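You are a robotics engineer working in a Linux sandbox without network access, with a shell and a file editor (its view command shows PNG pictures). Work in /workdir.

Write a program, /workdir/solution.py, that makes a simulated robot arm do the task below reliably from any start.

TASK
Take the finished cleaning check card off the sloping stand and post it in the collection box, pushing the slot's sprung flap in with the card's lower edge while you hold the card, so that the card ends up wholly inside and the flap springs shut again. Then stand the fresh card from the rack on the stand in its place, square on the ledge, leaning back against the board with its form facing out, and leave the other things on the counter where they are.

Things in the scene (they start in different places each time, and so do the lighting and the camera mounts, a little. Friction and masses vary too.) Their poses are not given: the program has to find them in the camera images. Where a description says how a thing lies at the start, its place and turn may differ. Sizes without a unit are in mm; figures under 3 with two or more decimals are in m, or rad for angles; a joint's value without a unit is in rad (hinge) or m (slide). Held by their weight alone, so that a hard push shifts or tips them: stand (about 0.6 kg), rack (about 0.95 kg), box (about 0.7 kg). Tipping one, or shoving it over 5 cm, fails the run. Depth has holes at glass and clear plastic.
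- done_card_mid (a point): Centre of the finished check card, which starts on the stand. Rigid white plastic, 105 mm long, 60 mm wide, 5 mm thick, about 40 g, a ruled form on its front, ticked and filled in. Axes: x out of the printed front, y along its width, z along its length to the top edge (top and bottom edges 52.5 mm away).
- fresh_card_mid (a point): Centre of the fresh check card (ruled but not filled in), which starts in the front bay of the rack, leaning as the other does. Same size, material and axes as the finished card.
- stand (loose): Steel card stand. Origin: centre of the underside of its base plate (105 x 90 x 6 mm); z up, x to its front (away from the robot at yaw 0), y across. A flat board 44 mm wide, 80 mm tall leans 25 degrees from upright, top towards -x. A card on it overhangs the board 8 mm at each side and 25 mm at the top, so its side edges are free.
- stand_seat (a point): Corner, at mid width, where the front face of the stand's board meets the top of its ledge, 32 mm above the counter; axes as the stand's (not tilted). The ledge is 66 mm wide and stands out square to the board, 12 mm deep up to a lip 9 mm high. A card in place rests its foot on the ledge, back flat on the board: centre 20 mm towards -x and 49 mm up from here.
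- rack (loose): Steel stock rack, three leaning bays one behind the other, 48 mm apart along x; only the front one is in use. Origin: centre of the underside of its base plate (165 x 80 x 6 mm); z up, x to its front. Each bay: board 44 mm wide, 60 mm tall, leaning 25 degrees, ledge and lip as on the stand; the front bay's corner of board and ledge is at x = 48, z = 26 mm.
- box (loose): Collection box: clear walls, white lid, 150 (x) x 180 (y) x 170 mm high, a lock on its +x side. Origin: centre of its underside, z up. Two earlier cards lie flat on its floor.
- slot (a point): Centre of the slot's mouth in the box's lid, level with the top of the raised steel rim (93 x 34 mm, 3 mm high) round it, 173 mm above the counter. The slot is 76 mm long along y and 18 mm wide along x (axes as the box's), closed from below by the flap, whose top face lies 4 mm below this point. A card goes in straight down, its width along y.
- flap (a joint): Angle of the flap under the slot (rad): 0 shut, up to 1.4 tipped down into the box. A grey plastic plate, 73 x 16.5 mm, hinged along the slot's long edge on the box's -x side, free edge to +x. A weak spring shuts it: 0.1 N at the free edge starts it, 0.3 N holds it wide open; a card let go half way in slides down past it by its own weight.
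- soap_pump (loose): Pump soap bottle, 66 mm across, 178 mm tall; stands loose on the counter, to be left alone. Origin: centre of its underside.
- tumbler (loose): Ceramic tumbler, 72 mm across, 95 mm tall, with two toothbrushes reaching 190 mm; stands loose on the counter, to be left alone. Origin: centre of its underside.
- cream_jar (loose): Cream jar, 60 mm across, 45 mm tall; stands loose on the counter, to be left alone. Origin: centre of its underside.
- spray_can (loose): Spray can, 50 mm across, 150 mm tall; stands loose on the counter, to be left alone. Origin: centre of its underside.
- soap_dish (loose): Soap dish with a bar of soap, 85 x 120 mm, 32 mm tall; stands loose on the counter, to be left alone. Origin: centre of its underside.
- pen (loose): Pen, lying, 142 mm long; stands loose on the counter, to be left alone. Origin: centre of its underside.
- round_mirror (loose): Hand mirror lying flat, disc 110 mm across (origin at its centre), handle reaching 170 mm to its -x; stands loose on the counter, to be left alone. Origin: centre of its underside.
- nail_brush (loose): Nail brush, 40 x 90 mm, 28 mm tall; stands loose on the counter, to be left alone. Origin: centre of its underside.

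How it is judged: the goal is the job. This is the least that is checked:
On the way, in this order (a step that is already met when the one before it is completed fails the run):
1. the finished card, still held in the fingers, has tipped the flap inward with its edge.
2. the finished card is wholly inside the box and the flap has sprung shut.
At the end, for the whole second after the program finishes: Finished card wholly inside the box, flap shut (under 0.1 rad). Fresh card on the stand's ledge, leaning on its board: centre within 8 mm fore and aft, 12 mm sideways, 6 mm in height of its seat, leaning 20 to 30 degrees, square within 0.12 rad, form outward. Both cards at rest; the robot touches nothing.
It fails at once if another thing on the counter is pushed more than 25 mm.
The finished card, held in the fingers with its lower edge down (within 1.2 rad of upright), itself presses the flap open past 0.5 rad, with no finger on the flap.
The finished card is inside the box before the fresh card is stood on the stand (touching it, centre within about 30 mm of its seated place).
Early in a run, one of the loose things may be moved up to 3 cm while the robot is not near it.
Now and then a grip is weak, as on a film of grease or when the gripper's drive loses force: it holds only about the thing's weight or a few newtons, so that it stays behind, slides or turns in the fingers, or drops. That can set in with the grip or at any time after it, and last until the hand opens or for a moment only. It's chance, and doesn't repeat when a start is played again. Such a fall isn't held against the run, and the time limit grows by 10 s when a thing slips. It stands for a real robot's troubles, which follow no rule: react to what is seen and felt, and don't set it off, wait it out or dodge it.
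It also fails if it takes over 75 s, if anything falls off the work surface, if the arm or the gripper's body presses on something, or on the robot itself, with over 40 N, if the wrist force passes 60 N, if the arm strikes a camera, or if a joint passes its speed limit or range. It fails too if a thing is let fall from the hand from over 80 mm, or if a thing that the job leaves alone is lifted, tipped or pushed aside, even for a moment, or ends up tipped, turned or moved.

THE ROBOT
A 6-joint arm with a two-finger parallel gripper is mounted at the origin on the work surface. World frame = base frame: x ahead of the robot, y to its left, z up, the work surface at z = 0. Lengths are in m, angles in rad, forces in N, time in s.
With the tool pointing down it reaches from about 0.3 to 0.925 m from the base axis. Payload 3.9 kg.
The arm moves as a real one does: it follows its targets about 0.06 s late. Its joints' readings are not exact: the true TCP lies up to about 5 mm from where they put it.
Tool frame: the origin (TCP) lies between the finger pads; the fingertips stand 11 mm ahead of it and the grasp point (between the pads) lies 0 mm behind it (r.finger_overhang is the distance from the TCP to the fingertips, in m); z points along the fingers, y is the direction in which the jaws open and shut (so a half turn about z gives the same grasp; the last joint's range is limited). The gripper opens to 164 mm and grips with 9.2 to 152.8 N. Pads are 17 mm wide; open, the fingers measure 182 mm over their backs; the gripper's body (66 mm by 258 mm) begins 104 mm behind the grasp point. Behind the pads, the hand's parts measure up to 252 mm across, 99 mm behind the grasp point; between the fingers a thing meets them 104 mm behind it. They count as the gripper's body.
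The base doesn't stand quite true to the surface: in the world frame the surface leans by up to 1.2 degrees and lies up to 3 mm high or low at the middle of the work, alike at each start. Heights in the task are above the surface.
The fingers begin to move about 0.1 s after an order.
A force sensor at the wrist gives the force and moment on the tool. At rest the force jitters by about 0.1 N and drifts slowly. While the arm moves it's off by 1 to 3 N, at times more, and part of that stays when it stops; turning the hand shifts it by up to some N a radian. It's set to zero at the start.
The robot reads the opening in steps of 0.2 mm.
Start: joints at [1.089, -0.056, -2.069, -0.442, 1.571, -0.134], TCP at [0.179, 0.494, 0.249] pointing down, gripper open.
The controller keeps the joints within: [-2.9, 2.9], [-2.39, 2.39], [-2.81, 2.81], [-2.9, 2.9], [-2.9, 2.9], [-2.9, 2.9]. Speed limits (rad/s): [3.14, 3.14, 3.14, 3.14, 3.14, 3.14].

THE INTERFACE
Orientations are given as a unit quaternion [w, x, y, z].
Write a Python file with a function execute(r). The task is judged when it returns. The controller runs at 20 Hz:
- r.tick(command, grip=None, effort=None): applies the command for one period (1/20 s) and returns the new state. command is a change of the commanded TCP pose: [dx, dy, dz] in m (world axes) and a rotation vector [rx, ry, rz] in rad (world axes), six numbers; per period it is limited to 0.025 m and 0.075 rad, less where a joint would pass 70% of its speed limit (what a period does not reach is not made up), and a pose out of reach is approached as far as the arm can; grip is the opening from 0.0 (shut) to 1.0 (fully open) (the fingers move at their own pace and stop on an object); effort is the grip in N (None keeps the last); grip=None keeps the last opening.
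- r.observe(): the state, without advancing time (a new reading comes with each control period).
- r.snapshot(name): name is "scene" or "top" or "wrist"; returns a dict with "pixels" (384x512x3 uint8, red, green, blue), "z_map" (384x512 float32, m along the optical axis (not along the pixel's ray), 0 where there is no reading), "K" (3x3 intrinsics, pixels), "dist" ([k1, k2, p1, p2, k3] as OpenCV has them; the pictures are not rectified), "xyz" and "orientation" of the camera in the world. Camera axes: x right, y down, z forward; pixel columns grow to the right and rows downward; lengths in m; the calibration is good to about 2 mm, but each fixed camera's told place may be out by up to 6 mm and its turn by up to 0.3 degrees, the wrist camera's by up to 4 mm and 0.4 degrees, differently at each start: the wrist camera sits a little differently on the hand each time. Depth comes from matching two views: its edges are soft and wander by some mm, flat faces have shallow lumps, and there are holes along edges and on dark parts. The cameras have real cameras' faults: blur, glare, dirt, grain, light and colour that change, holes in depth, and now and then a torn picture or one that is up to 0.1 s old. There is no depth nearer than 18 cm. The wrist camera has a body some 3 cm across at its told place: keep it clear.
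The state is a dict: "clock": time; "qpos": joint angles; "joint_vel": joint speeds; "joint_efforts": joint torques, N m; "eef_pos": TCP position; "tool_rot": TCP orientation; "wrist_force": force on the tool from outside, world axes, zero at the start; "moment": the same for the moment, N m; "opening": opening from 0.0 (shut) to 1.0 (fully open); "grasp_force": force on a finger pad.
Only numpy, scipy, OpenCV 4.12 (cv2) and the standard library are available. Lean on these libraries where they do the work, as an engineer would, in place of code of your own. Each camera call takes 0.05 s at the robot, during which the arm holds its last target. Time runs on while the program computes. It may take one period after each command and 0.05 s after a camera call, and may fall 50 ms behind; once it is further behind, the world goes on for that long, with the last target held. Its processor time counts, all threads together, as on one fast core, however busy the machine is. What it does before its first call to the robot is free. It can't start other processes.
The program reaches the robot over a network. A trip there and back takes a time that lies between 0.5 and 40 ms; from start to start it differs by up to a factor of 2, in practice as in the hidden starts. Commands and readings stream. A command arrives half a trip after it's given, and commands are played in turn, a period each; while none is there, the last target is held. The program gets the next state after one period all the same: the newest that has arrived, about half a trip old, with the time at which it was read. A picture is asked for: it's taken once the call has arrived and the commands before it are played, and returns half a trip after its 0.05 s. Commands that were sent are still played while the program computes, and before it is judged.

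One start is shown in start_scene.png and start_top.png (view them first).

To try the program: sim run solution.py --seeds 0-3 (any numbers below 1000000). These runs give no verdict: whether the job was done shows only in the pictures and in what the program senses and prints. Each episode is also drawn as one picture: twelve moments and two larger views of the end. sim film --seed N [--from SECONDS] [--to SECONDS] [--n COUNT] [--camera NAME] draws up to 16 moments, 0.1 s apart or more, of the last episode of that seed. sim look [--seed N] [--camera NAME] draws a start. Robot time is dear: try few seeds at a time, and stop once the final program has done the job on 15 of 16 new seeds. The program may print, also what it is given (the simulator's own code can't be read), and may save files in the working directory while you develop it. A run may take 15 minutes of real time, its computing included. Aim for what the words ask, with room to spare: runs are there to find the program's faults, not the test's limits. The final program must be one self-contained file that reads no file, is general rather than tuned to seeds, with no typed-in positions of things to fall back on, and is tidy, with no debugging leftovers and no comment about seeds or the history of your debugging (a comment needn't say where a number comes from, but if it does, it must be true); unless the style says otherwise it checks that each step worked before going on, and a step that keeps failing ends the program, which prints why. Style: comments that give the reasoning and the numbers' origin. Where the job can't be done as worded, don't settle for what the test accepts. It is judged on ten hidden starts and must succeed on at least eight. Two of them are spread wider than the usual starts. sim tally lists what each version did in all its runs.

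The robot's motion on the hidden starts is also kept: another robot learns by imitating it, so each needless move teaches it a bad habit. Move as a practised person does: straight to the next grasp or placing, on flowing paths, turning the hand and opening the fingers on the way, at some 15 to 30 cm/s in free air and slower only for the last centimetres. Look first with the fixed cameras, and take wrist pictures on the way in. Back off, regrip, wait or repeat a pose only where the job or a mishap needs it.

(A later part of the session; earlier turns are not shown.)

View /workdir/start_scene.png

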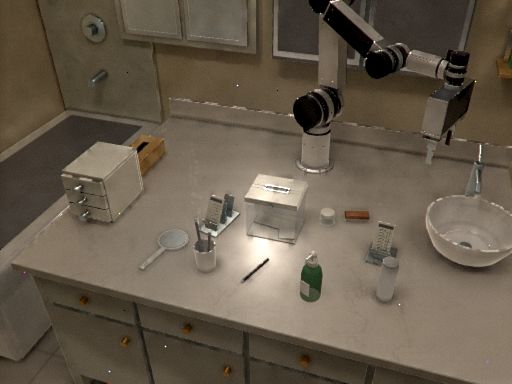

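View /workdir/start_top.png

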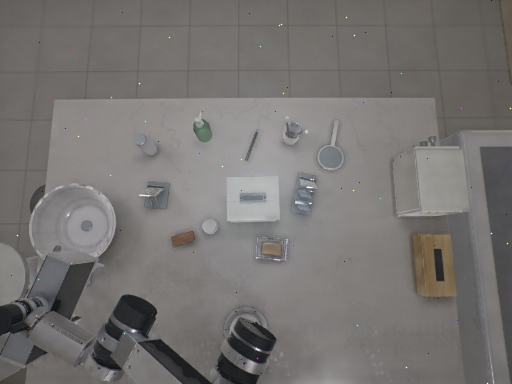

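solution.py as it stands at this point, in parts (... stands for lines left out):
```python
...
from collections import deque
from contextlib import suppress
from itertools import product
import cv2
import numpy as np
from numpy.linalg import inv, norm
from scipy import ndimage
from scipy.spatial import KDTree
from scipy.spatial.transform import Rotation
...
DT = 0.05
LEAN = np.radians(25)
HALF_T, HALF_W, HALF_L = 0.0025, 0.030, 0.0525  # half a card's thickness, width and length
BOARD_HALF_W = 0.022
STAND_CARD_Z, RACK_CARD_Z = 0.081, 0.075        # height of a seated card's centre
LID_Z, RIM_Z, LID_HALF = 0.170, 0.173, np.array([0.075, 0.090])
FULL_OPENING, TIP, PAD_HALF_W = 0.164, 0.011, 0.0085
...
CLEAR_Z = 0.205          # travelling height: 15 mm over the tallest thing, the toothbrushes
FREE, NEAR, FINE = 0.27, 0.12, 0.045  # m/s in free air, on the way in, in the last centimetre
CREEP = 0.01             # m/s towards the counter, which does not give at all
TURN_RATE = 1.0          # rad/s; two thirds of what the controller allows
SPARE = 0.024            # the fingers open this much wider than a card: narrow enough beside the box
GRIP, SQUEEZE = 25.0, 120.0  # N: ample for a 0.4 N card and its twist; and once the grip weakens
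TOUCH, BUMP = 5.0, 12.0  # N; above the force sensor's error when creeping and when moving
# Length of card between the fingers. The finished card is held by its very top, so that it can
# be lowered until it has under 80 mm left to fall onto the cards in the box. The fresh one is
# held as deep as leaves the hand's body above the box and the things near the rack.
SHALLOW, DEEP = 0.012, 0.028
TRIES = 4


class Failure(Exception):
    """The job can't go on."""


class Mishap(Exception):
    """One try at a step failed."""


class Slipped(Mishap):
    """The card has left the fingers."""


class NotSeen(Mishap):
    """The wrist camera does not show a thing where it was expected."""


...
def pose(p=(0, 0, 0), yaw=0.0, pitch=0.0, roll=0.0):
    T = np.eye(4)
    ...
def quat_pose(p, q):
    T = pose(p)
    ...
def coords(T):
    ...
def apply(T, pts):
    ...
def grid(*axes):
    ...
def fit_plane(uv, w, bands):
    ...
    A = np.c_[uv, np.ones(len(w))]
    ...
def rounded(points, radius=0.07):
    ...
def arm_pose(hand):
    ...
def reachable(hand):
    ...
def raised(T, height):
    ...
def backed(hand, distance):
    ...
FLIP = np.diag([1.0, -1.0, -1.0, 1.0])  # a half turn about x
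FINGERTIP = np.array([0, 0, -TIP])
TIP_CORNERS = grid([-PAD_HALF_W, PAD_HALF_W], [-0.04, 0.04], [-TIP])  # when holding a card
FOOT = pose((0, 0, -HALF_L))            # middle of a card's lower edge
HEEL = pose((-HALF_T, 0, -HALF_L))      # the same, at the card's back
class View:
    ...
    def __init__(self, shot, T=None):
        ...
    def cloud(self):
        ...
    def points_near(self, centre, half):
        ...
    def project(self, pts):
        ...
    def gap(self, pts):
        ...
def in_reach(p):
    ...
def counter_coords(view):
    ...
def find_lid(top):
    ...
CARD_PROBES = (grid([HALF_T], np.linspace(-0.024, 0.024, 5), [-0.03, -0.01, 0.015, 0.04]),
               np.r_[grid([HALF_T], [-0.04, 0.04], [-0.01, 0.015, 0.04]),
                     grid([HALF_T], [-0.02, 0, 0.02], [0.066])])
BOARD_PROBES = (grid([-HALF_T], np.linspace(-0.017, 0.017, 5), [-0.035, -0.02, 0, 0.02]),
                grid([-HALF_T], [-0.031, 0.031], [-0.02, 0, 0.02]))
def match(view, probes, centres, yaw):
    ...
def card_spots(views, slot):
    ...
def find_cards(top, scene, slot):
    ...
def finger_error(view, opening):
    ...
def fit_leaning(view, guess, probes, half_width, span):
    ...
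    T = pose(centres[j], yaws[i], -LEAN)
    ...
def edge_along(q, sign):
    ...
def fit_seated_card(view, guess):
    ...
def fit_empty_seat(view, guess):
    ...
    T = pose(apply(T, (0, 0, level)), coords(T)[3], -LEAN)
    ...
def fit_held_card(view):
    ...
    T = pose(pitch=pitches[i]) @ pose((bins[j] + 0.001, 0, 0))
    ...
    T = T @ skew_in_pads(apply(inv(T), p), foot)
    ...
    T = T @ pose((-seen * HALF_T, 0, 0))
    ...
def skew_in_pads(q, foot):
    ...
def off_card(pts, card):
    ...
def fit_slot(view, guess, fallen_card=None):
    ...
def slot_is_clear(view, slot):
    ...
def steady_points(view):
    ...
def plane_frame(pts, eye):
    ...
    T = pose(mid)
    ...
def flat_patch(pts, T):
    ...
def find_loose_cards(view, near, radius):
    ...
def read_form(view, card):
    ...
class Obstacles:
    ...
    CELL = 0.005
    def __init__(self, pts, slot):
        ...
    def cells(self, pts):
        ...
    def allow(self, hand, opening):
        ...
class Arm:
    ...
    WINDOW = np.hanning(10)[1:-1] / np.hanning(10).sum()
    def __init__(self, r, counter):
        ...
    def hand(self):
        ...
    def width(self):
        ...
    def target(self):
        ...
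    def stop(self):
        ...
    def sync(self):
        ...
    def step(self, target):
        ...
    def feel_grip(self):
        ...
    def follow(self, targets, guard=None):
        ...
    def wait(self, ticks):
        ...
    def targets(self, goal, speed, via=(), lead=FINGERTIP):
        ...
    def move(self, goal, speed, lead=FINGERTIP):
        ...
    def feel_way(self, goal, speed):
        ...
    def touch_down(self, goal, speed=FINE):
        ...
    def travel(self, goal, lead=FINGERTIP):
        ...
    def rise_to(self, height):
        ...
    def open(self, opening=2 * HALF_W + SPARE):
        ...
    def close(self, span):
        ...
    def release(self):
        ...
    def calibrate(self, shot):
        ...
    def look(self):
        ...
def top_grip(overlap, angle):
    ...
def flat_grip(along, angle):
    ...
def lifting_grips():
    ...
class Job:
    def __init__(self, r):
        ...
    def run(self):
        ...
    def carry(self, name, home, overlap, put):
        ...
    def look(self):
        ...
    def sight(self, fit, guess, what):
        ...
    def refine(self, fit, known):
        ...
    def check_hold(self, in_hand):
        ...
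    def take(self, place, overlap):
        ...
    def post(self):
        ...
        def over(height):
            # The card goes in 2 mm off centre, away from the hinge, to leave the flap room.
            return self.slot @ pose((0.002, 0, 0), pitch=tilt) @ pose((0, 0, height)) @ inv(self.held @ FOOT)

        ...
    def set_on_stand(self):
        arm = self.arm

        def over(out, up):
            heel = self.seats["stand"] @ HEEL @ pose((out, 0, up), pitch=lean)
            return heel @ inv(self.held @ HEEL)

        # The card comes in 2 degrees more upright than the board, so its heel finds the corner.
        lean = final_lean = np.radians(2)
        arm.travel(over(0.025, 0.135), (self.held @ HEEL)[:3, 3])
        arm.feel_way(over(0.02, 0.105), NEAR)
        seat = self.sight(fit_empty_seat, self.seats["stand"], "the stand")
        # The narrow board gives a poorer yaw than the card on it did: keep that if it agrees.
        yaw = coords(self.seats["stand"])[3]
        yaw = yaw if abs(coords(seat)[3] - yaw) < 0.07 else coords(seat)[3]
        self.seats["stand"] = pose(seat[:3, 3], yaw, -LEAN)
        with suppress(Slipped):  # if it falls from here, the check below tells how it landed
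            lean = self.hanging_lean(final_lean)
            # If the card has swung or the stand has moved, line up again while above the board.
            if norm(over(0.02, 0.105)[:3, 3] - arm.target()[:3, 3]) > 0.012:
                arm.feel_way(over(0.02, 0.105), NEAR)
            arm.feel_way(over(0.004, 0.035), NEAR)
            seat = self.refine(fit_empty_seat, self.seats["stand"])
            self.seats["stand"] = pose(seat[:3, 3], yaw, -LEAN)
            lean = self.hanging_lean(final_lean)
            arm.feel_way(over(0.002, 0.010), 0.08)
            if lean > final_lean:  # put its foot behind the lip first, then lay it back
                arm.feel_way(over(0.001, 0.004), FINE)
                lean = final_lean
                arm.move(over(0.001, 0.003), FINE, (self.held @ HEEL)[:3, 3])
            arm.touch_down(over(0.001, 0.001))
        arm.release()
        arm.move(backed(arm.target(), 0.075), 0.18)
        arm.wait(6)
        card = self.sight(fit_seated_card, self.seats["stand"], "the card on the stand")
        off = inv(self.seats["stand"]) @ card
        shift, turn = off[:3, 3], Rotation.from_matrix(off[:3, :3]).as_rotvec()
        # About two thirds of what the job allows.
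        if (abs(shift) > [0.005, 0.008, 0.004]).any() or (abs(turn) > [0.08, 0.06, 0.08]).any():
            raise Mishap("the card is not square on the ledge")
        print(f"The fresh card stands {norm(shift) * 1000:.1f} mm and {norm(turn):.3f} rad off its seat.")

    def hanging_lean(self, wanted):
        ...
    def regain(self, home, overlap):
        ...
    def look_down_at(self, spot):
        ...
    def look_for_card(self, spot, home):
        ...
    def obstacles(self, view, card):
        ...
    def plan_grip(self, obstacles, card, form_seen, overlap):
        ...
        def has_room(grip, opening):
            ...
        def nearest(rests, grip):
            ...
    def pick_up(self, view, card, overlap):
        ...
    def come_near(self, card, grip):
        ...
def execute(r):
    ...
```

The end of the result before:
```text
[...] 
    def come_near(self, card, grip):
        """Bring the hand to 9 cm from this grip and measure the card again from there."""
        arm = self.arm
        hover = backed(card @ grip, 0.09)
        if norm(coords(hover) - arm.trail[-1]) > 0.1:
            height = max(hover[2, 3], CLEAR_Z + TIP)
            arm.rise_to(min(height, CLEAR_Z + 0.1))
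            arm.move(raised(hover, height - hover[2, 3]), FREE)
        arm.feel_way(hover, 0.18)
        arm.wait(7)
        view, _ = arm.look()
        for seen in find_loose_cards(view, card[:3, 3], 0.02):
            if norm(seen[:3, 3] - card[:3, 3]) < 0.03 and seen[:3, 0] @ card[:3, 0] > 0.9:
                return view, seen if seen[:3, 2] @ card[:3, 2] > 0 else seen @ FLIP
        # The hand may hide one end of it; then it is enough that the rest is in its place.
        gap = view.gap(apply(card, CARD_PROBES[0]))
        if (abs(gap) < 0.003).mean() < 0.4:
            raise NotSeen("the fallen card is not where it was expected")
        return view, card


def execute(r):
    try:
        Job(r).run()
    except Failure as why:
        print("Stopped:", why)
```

```bash
cd /workdir && python3 - <<'E'
s=open('solution.py').read()
a='''# Length of card between the fingers. The finished card is held by its very top, so that it can
# be lowered until it has under 80 mm left to fall onto the cards in the box. The fresh one is
# held as deep as leaves the hand's body above the box and the things near the rack.
'''
b='''# Length of card between the fingers. The finished card is held by its very top, so that it goes
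# some 88 mm into the slot before it is let go and has the least way left to fall. The fresh one
# is held as deep as leaves the hand's body above the box and the things near the rack.
'''
assert a in s; s=s.replace(a,b)
a='''            return self.slot @ pose((0.002, 0, 0), pitch=tilt) @ pose((0, 0, height)) @ inv(self.held @ FOOT)
'''
b='''            foot = self.slot @ pose((0.002, 0, 0), pitch=tilt) @ pose((0, 0, height))
            return foot @ inv(self.held @ FOOT)
'''
assert a in s; s=s.replace(a,b)
a='''        print(f"The fresh card stands {norm(shift) * 1000:.1f} mm and {norm(turn):.3f} rad off its seat.")
'''
b='''        print(f"The fresh card stands {norm(shift) * 1000:.1f} mm "
              f"and {norm(turn):.3f} rad off its seat.")
'''
assert a in s; s=s.replace(a,b)
a='''    """The card has left the fingers."""'''
b='''    """The card has left the fingers, or was let go because they held it too weakly."""'''
assert a in s; s=s.replace(a,b)
open('solution.py','w').write(s)
E
python3 -m py_compile solution.py && sim run solution.py --seeds 100-103
```

```text
seed 100: ran (18.65 s, 0.07 s of it while the program computed)
  peaks (forces smoothed over 0.04 s; joint_speed as a share of its limit): {'wrist_N': 4.44, 'joint_speed': 0.41}
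  printed:
    The finished card is posted and the flap is shut.
    The fresh card stands 0.1 mm and 0.005 rad off its seat.
seed 101: ran (17.18 s, 0.08 s of it while the program computed)
  peaks (forces smoothed over 0.04 s; joint_speed as a share of its limit): {'wrist_N': 4.47, 'joint_speed': 0.47}
  printed:
    The finished card is posted and the flap is shut.
    The fresh card stands 0.8 mm and 0.005 rad off its seat.
seed 102: ran (19.82 s, 0.08 s of it while the program computed)
  peaks (forces smoothed over 0.04 s; joint_speed as a share of its limit): {'wrist_N': 4.45, 'joint_speed': 0.37}
  printed:
    The finished card is posted and the flap is shut.
    The fresh card stands 0.5 mm and 0.009 rad off its seat.
seed 103: ran (17.22 s, 0.18 s of it while the program computed)
  peaks (forces smoothed over 0.04 s; joint_speed as a share of its limit): {'wrist_N': 4.41, 'joint_speed': 0.47}
  printed:
    The finished card is posted and the flap is shut.
    The fresh card stands 0.2 mm and 0.005 rad off its seat.
seed 100 drawn, picture: /workdir/pics/film_44_100.png
seed 101 drawn, picture: /workdir/pics/film_44_101.png
seed 102 drawn, picture: /workdir/pics/film_44_102.png
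seed 103 drawn, picture: /workdir/pics/film_44_103.png
4 run
```

View /workdir/pics/film_44_100.png

View /workdir/pics/film_44_101.png

View /workdir/pics/film_44_102.png

View /workdir/pics/film_44_103.png

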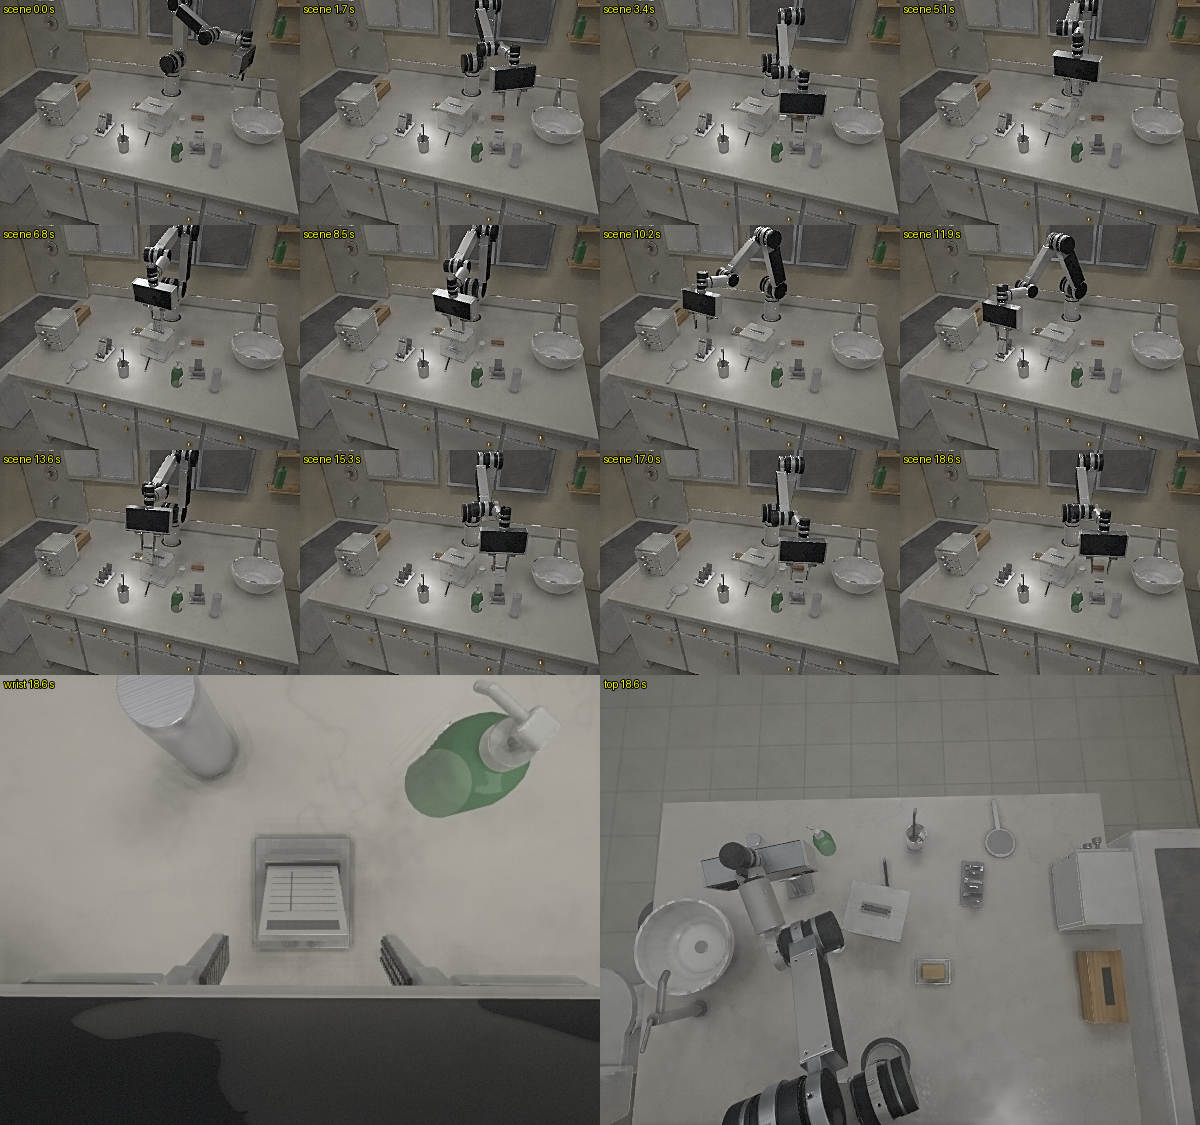

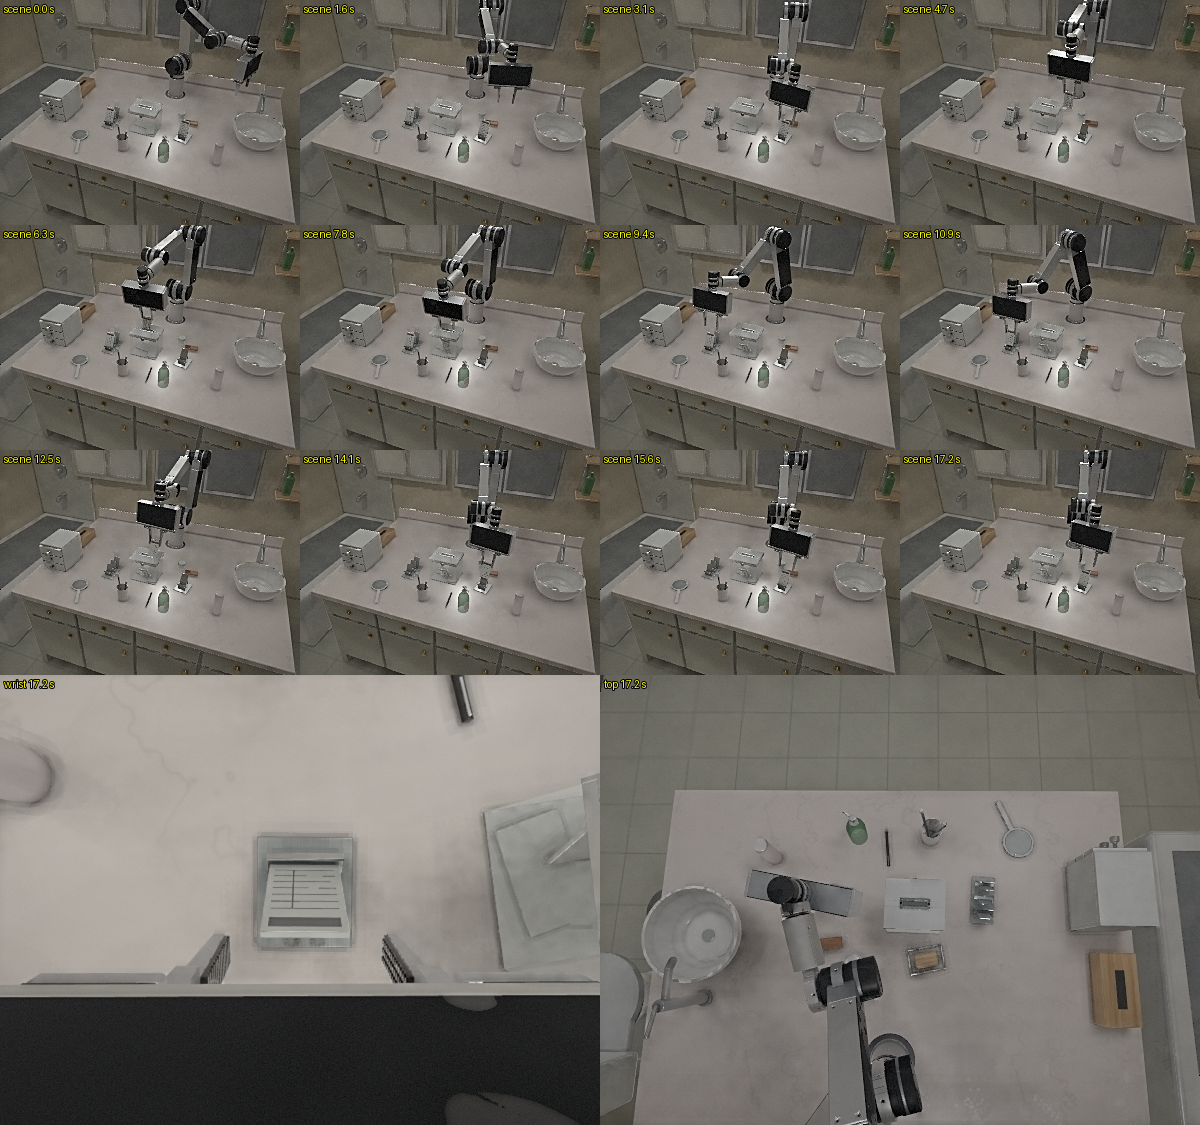

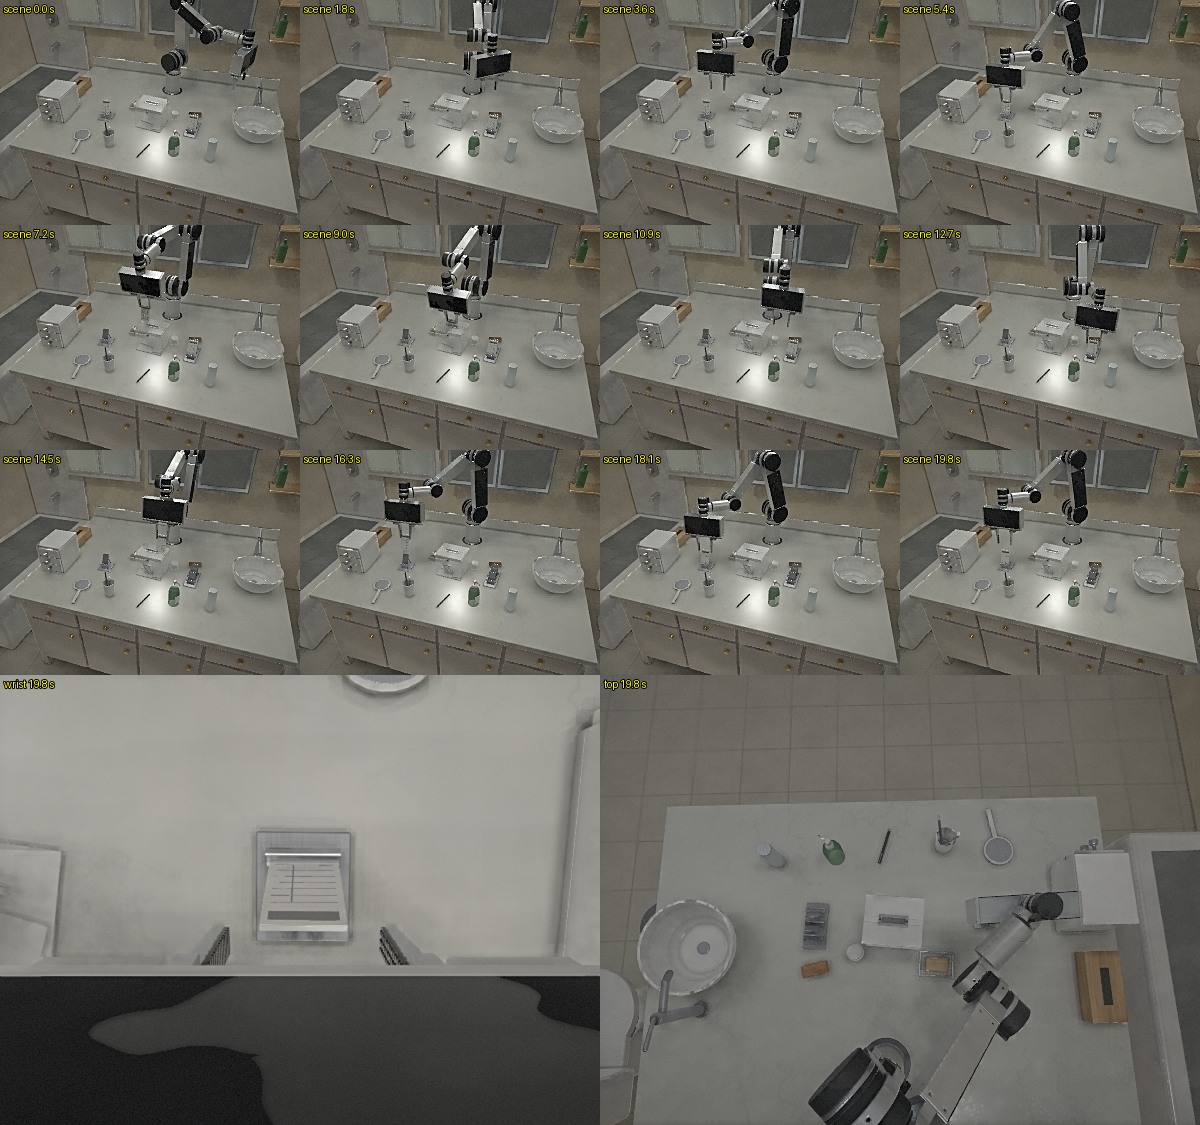

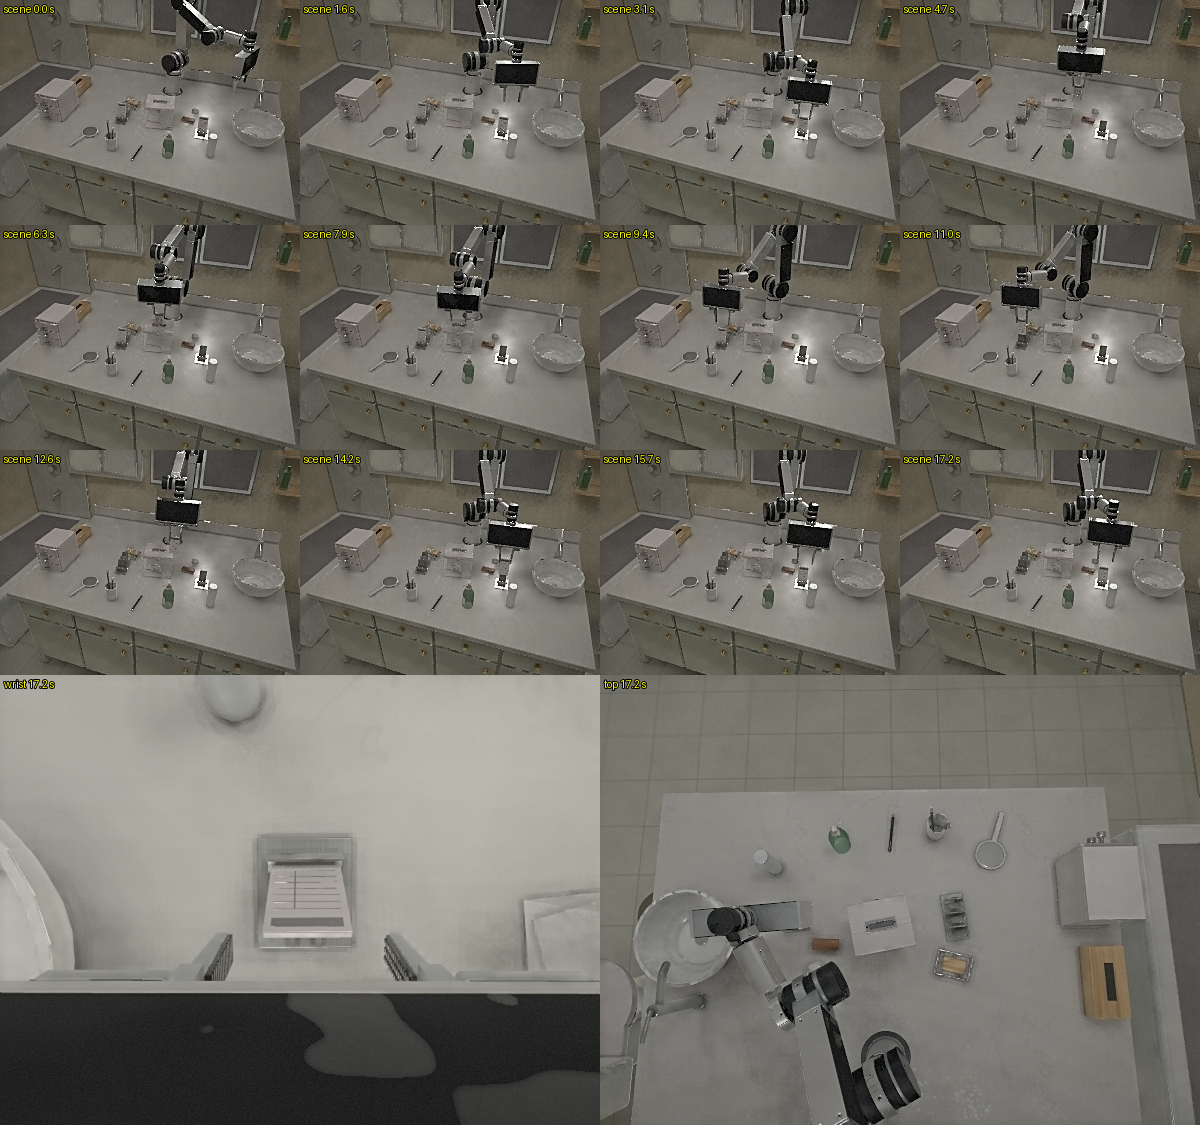

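```bash
cd /workdir && sim run solution.py --seeds 104-107
```

```bash
cd /workdir && cat t12.py | head -40; ls data | tail -40
```

```text
seed 104: ran (17.56 s, 0.07 s of it while the program computed)
  peaks (forces smoothed over 0.04 s; joint_speed as a share of its limit): {'wrist_N': 4.33, 'joint_speed': 0.49}
  printed:
    The finished card is posted and the flap is shut.
    The fresh card stands 0.6 mm and 0.005 rad off its seat.
seed 105: ran (19.69 s, 0.08 s of it while the program computed)
  peaks (forces smoothed over 0.04 s; joint_speed as a share of its limit): {'wrist_N': 8.31, 'joint_speed': 0.48}
  printed:
    The finished card is posted and the flap is shut.
    The fresh card stands 0.6 mm and 0.007 rad off its seat.
seed 106: ran (18.24 s, 0.11 s of it while the program computed)
  peaks (forces smoothed over 0.04 s; joint_speed as a share of its limit): {'wrist_N': 4.46, 'joint_speed': 0.44}
  printed:
    The finished card is posted and the flap is shut.
    The fresh card stands 0.3 mm and 0.008 rad off its seat.
seed 107: ran (19.14 s, 0.11 s of it while the program computed)
  peaks (forces smoothed over 0.04 s; joint_speed as a share of its limit): {'wrist_N': 4.33, 'joint_speed': 0.35}
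  printed:
    The finished card is posted and the flap is shut.
    The fresh card stands 0.2 mm and 0.004 rad off its seat.
seed 104 drawn, picture: /workdir/pics/film_48_104.png
seed 105 drawn, picture: /workdir/pics/film_48_105.png
seed 106 drawn, picture: /workdir/pics/film_48_106.png
seed 107 drawn, picture: /workdir/pics/film_48_107.png
4 run
```

```text
exec(open('solution.py').read()); exec(open('rec.py').read()); VERB=True
import pickle
src=open('solution.py').read()
for n in (2,3,4,5,7,13,25,6,9,10,15,20,21,23,24):
  sh=pickle.load(open('data/r%03d.pkl'%n,'rb'))['shots']
  class Fake:
    i=0
    def snapshot(s,n): s.i+=1; return sh[s.i-1][3]
    def observe(s): return sh[2][2]
  f=Fake();j=Job(f);j.arm.opening=0.084
  for k in range(3,len(sh)):
    j.arm.state=sh[k][2];f.i=k;view,ih=j.arm.look()
    if sh[k][2]['grasp_force']>5:
        T=fit_held_card(ih); b=apply(T, grid([-0.007], np.linspace(-0.015, 0.015, 7), [HALF_L]))
        note('%d %d top=%d ov=%.1f'%(n,k,(ih.gap(b)>.02).mean()>.5,1e3*(HALF_L-apply(inv(T),FINGERTIP)[2])),T)
g000.pkl
g001.pkl
g002.pkl
g003.pkl
g004.pkl
g005.pkl
g006.pkl
g007.pkl
g008.pkl
g009.pkl
g010.pkl
g011.pkl
r000.pkl
r001.pkl
r002.pkl
r003.pkl
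r004.pkl
r005.pkl
r006.pkl
r007.pkl
r008.pkl
r009.pkl
r010.pkl
r011.pkl
r012.pkl
r013.pkl
r014.pkl
r015.pkl
r016.pkl
r017.pkl
r018.pkl
r019.pkl
r020.pkl
r021.pkl
r022.pkl
r023.pkl
r024.pkl
r025.pkl
r026.pkl
```

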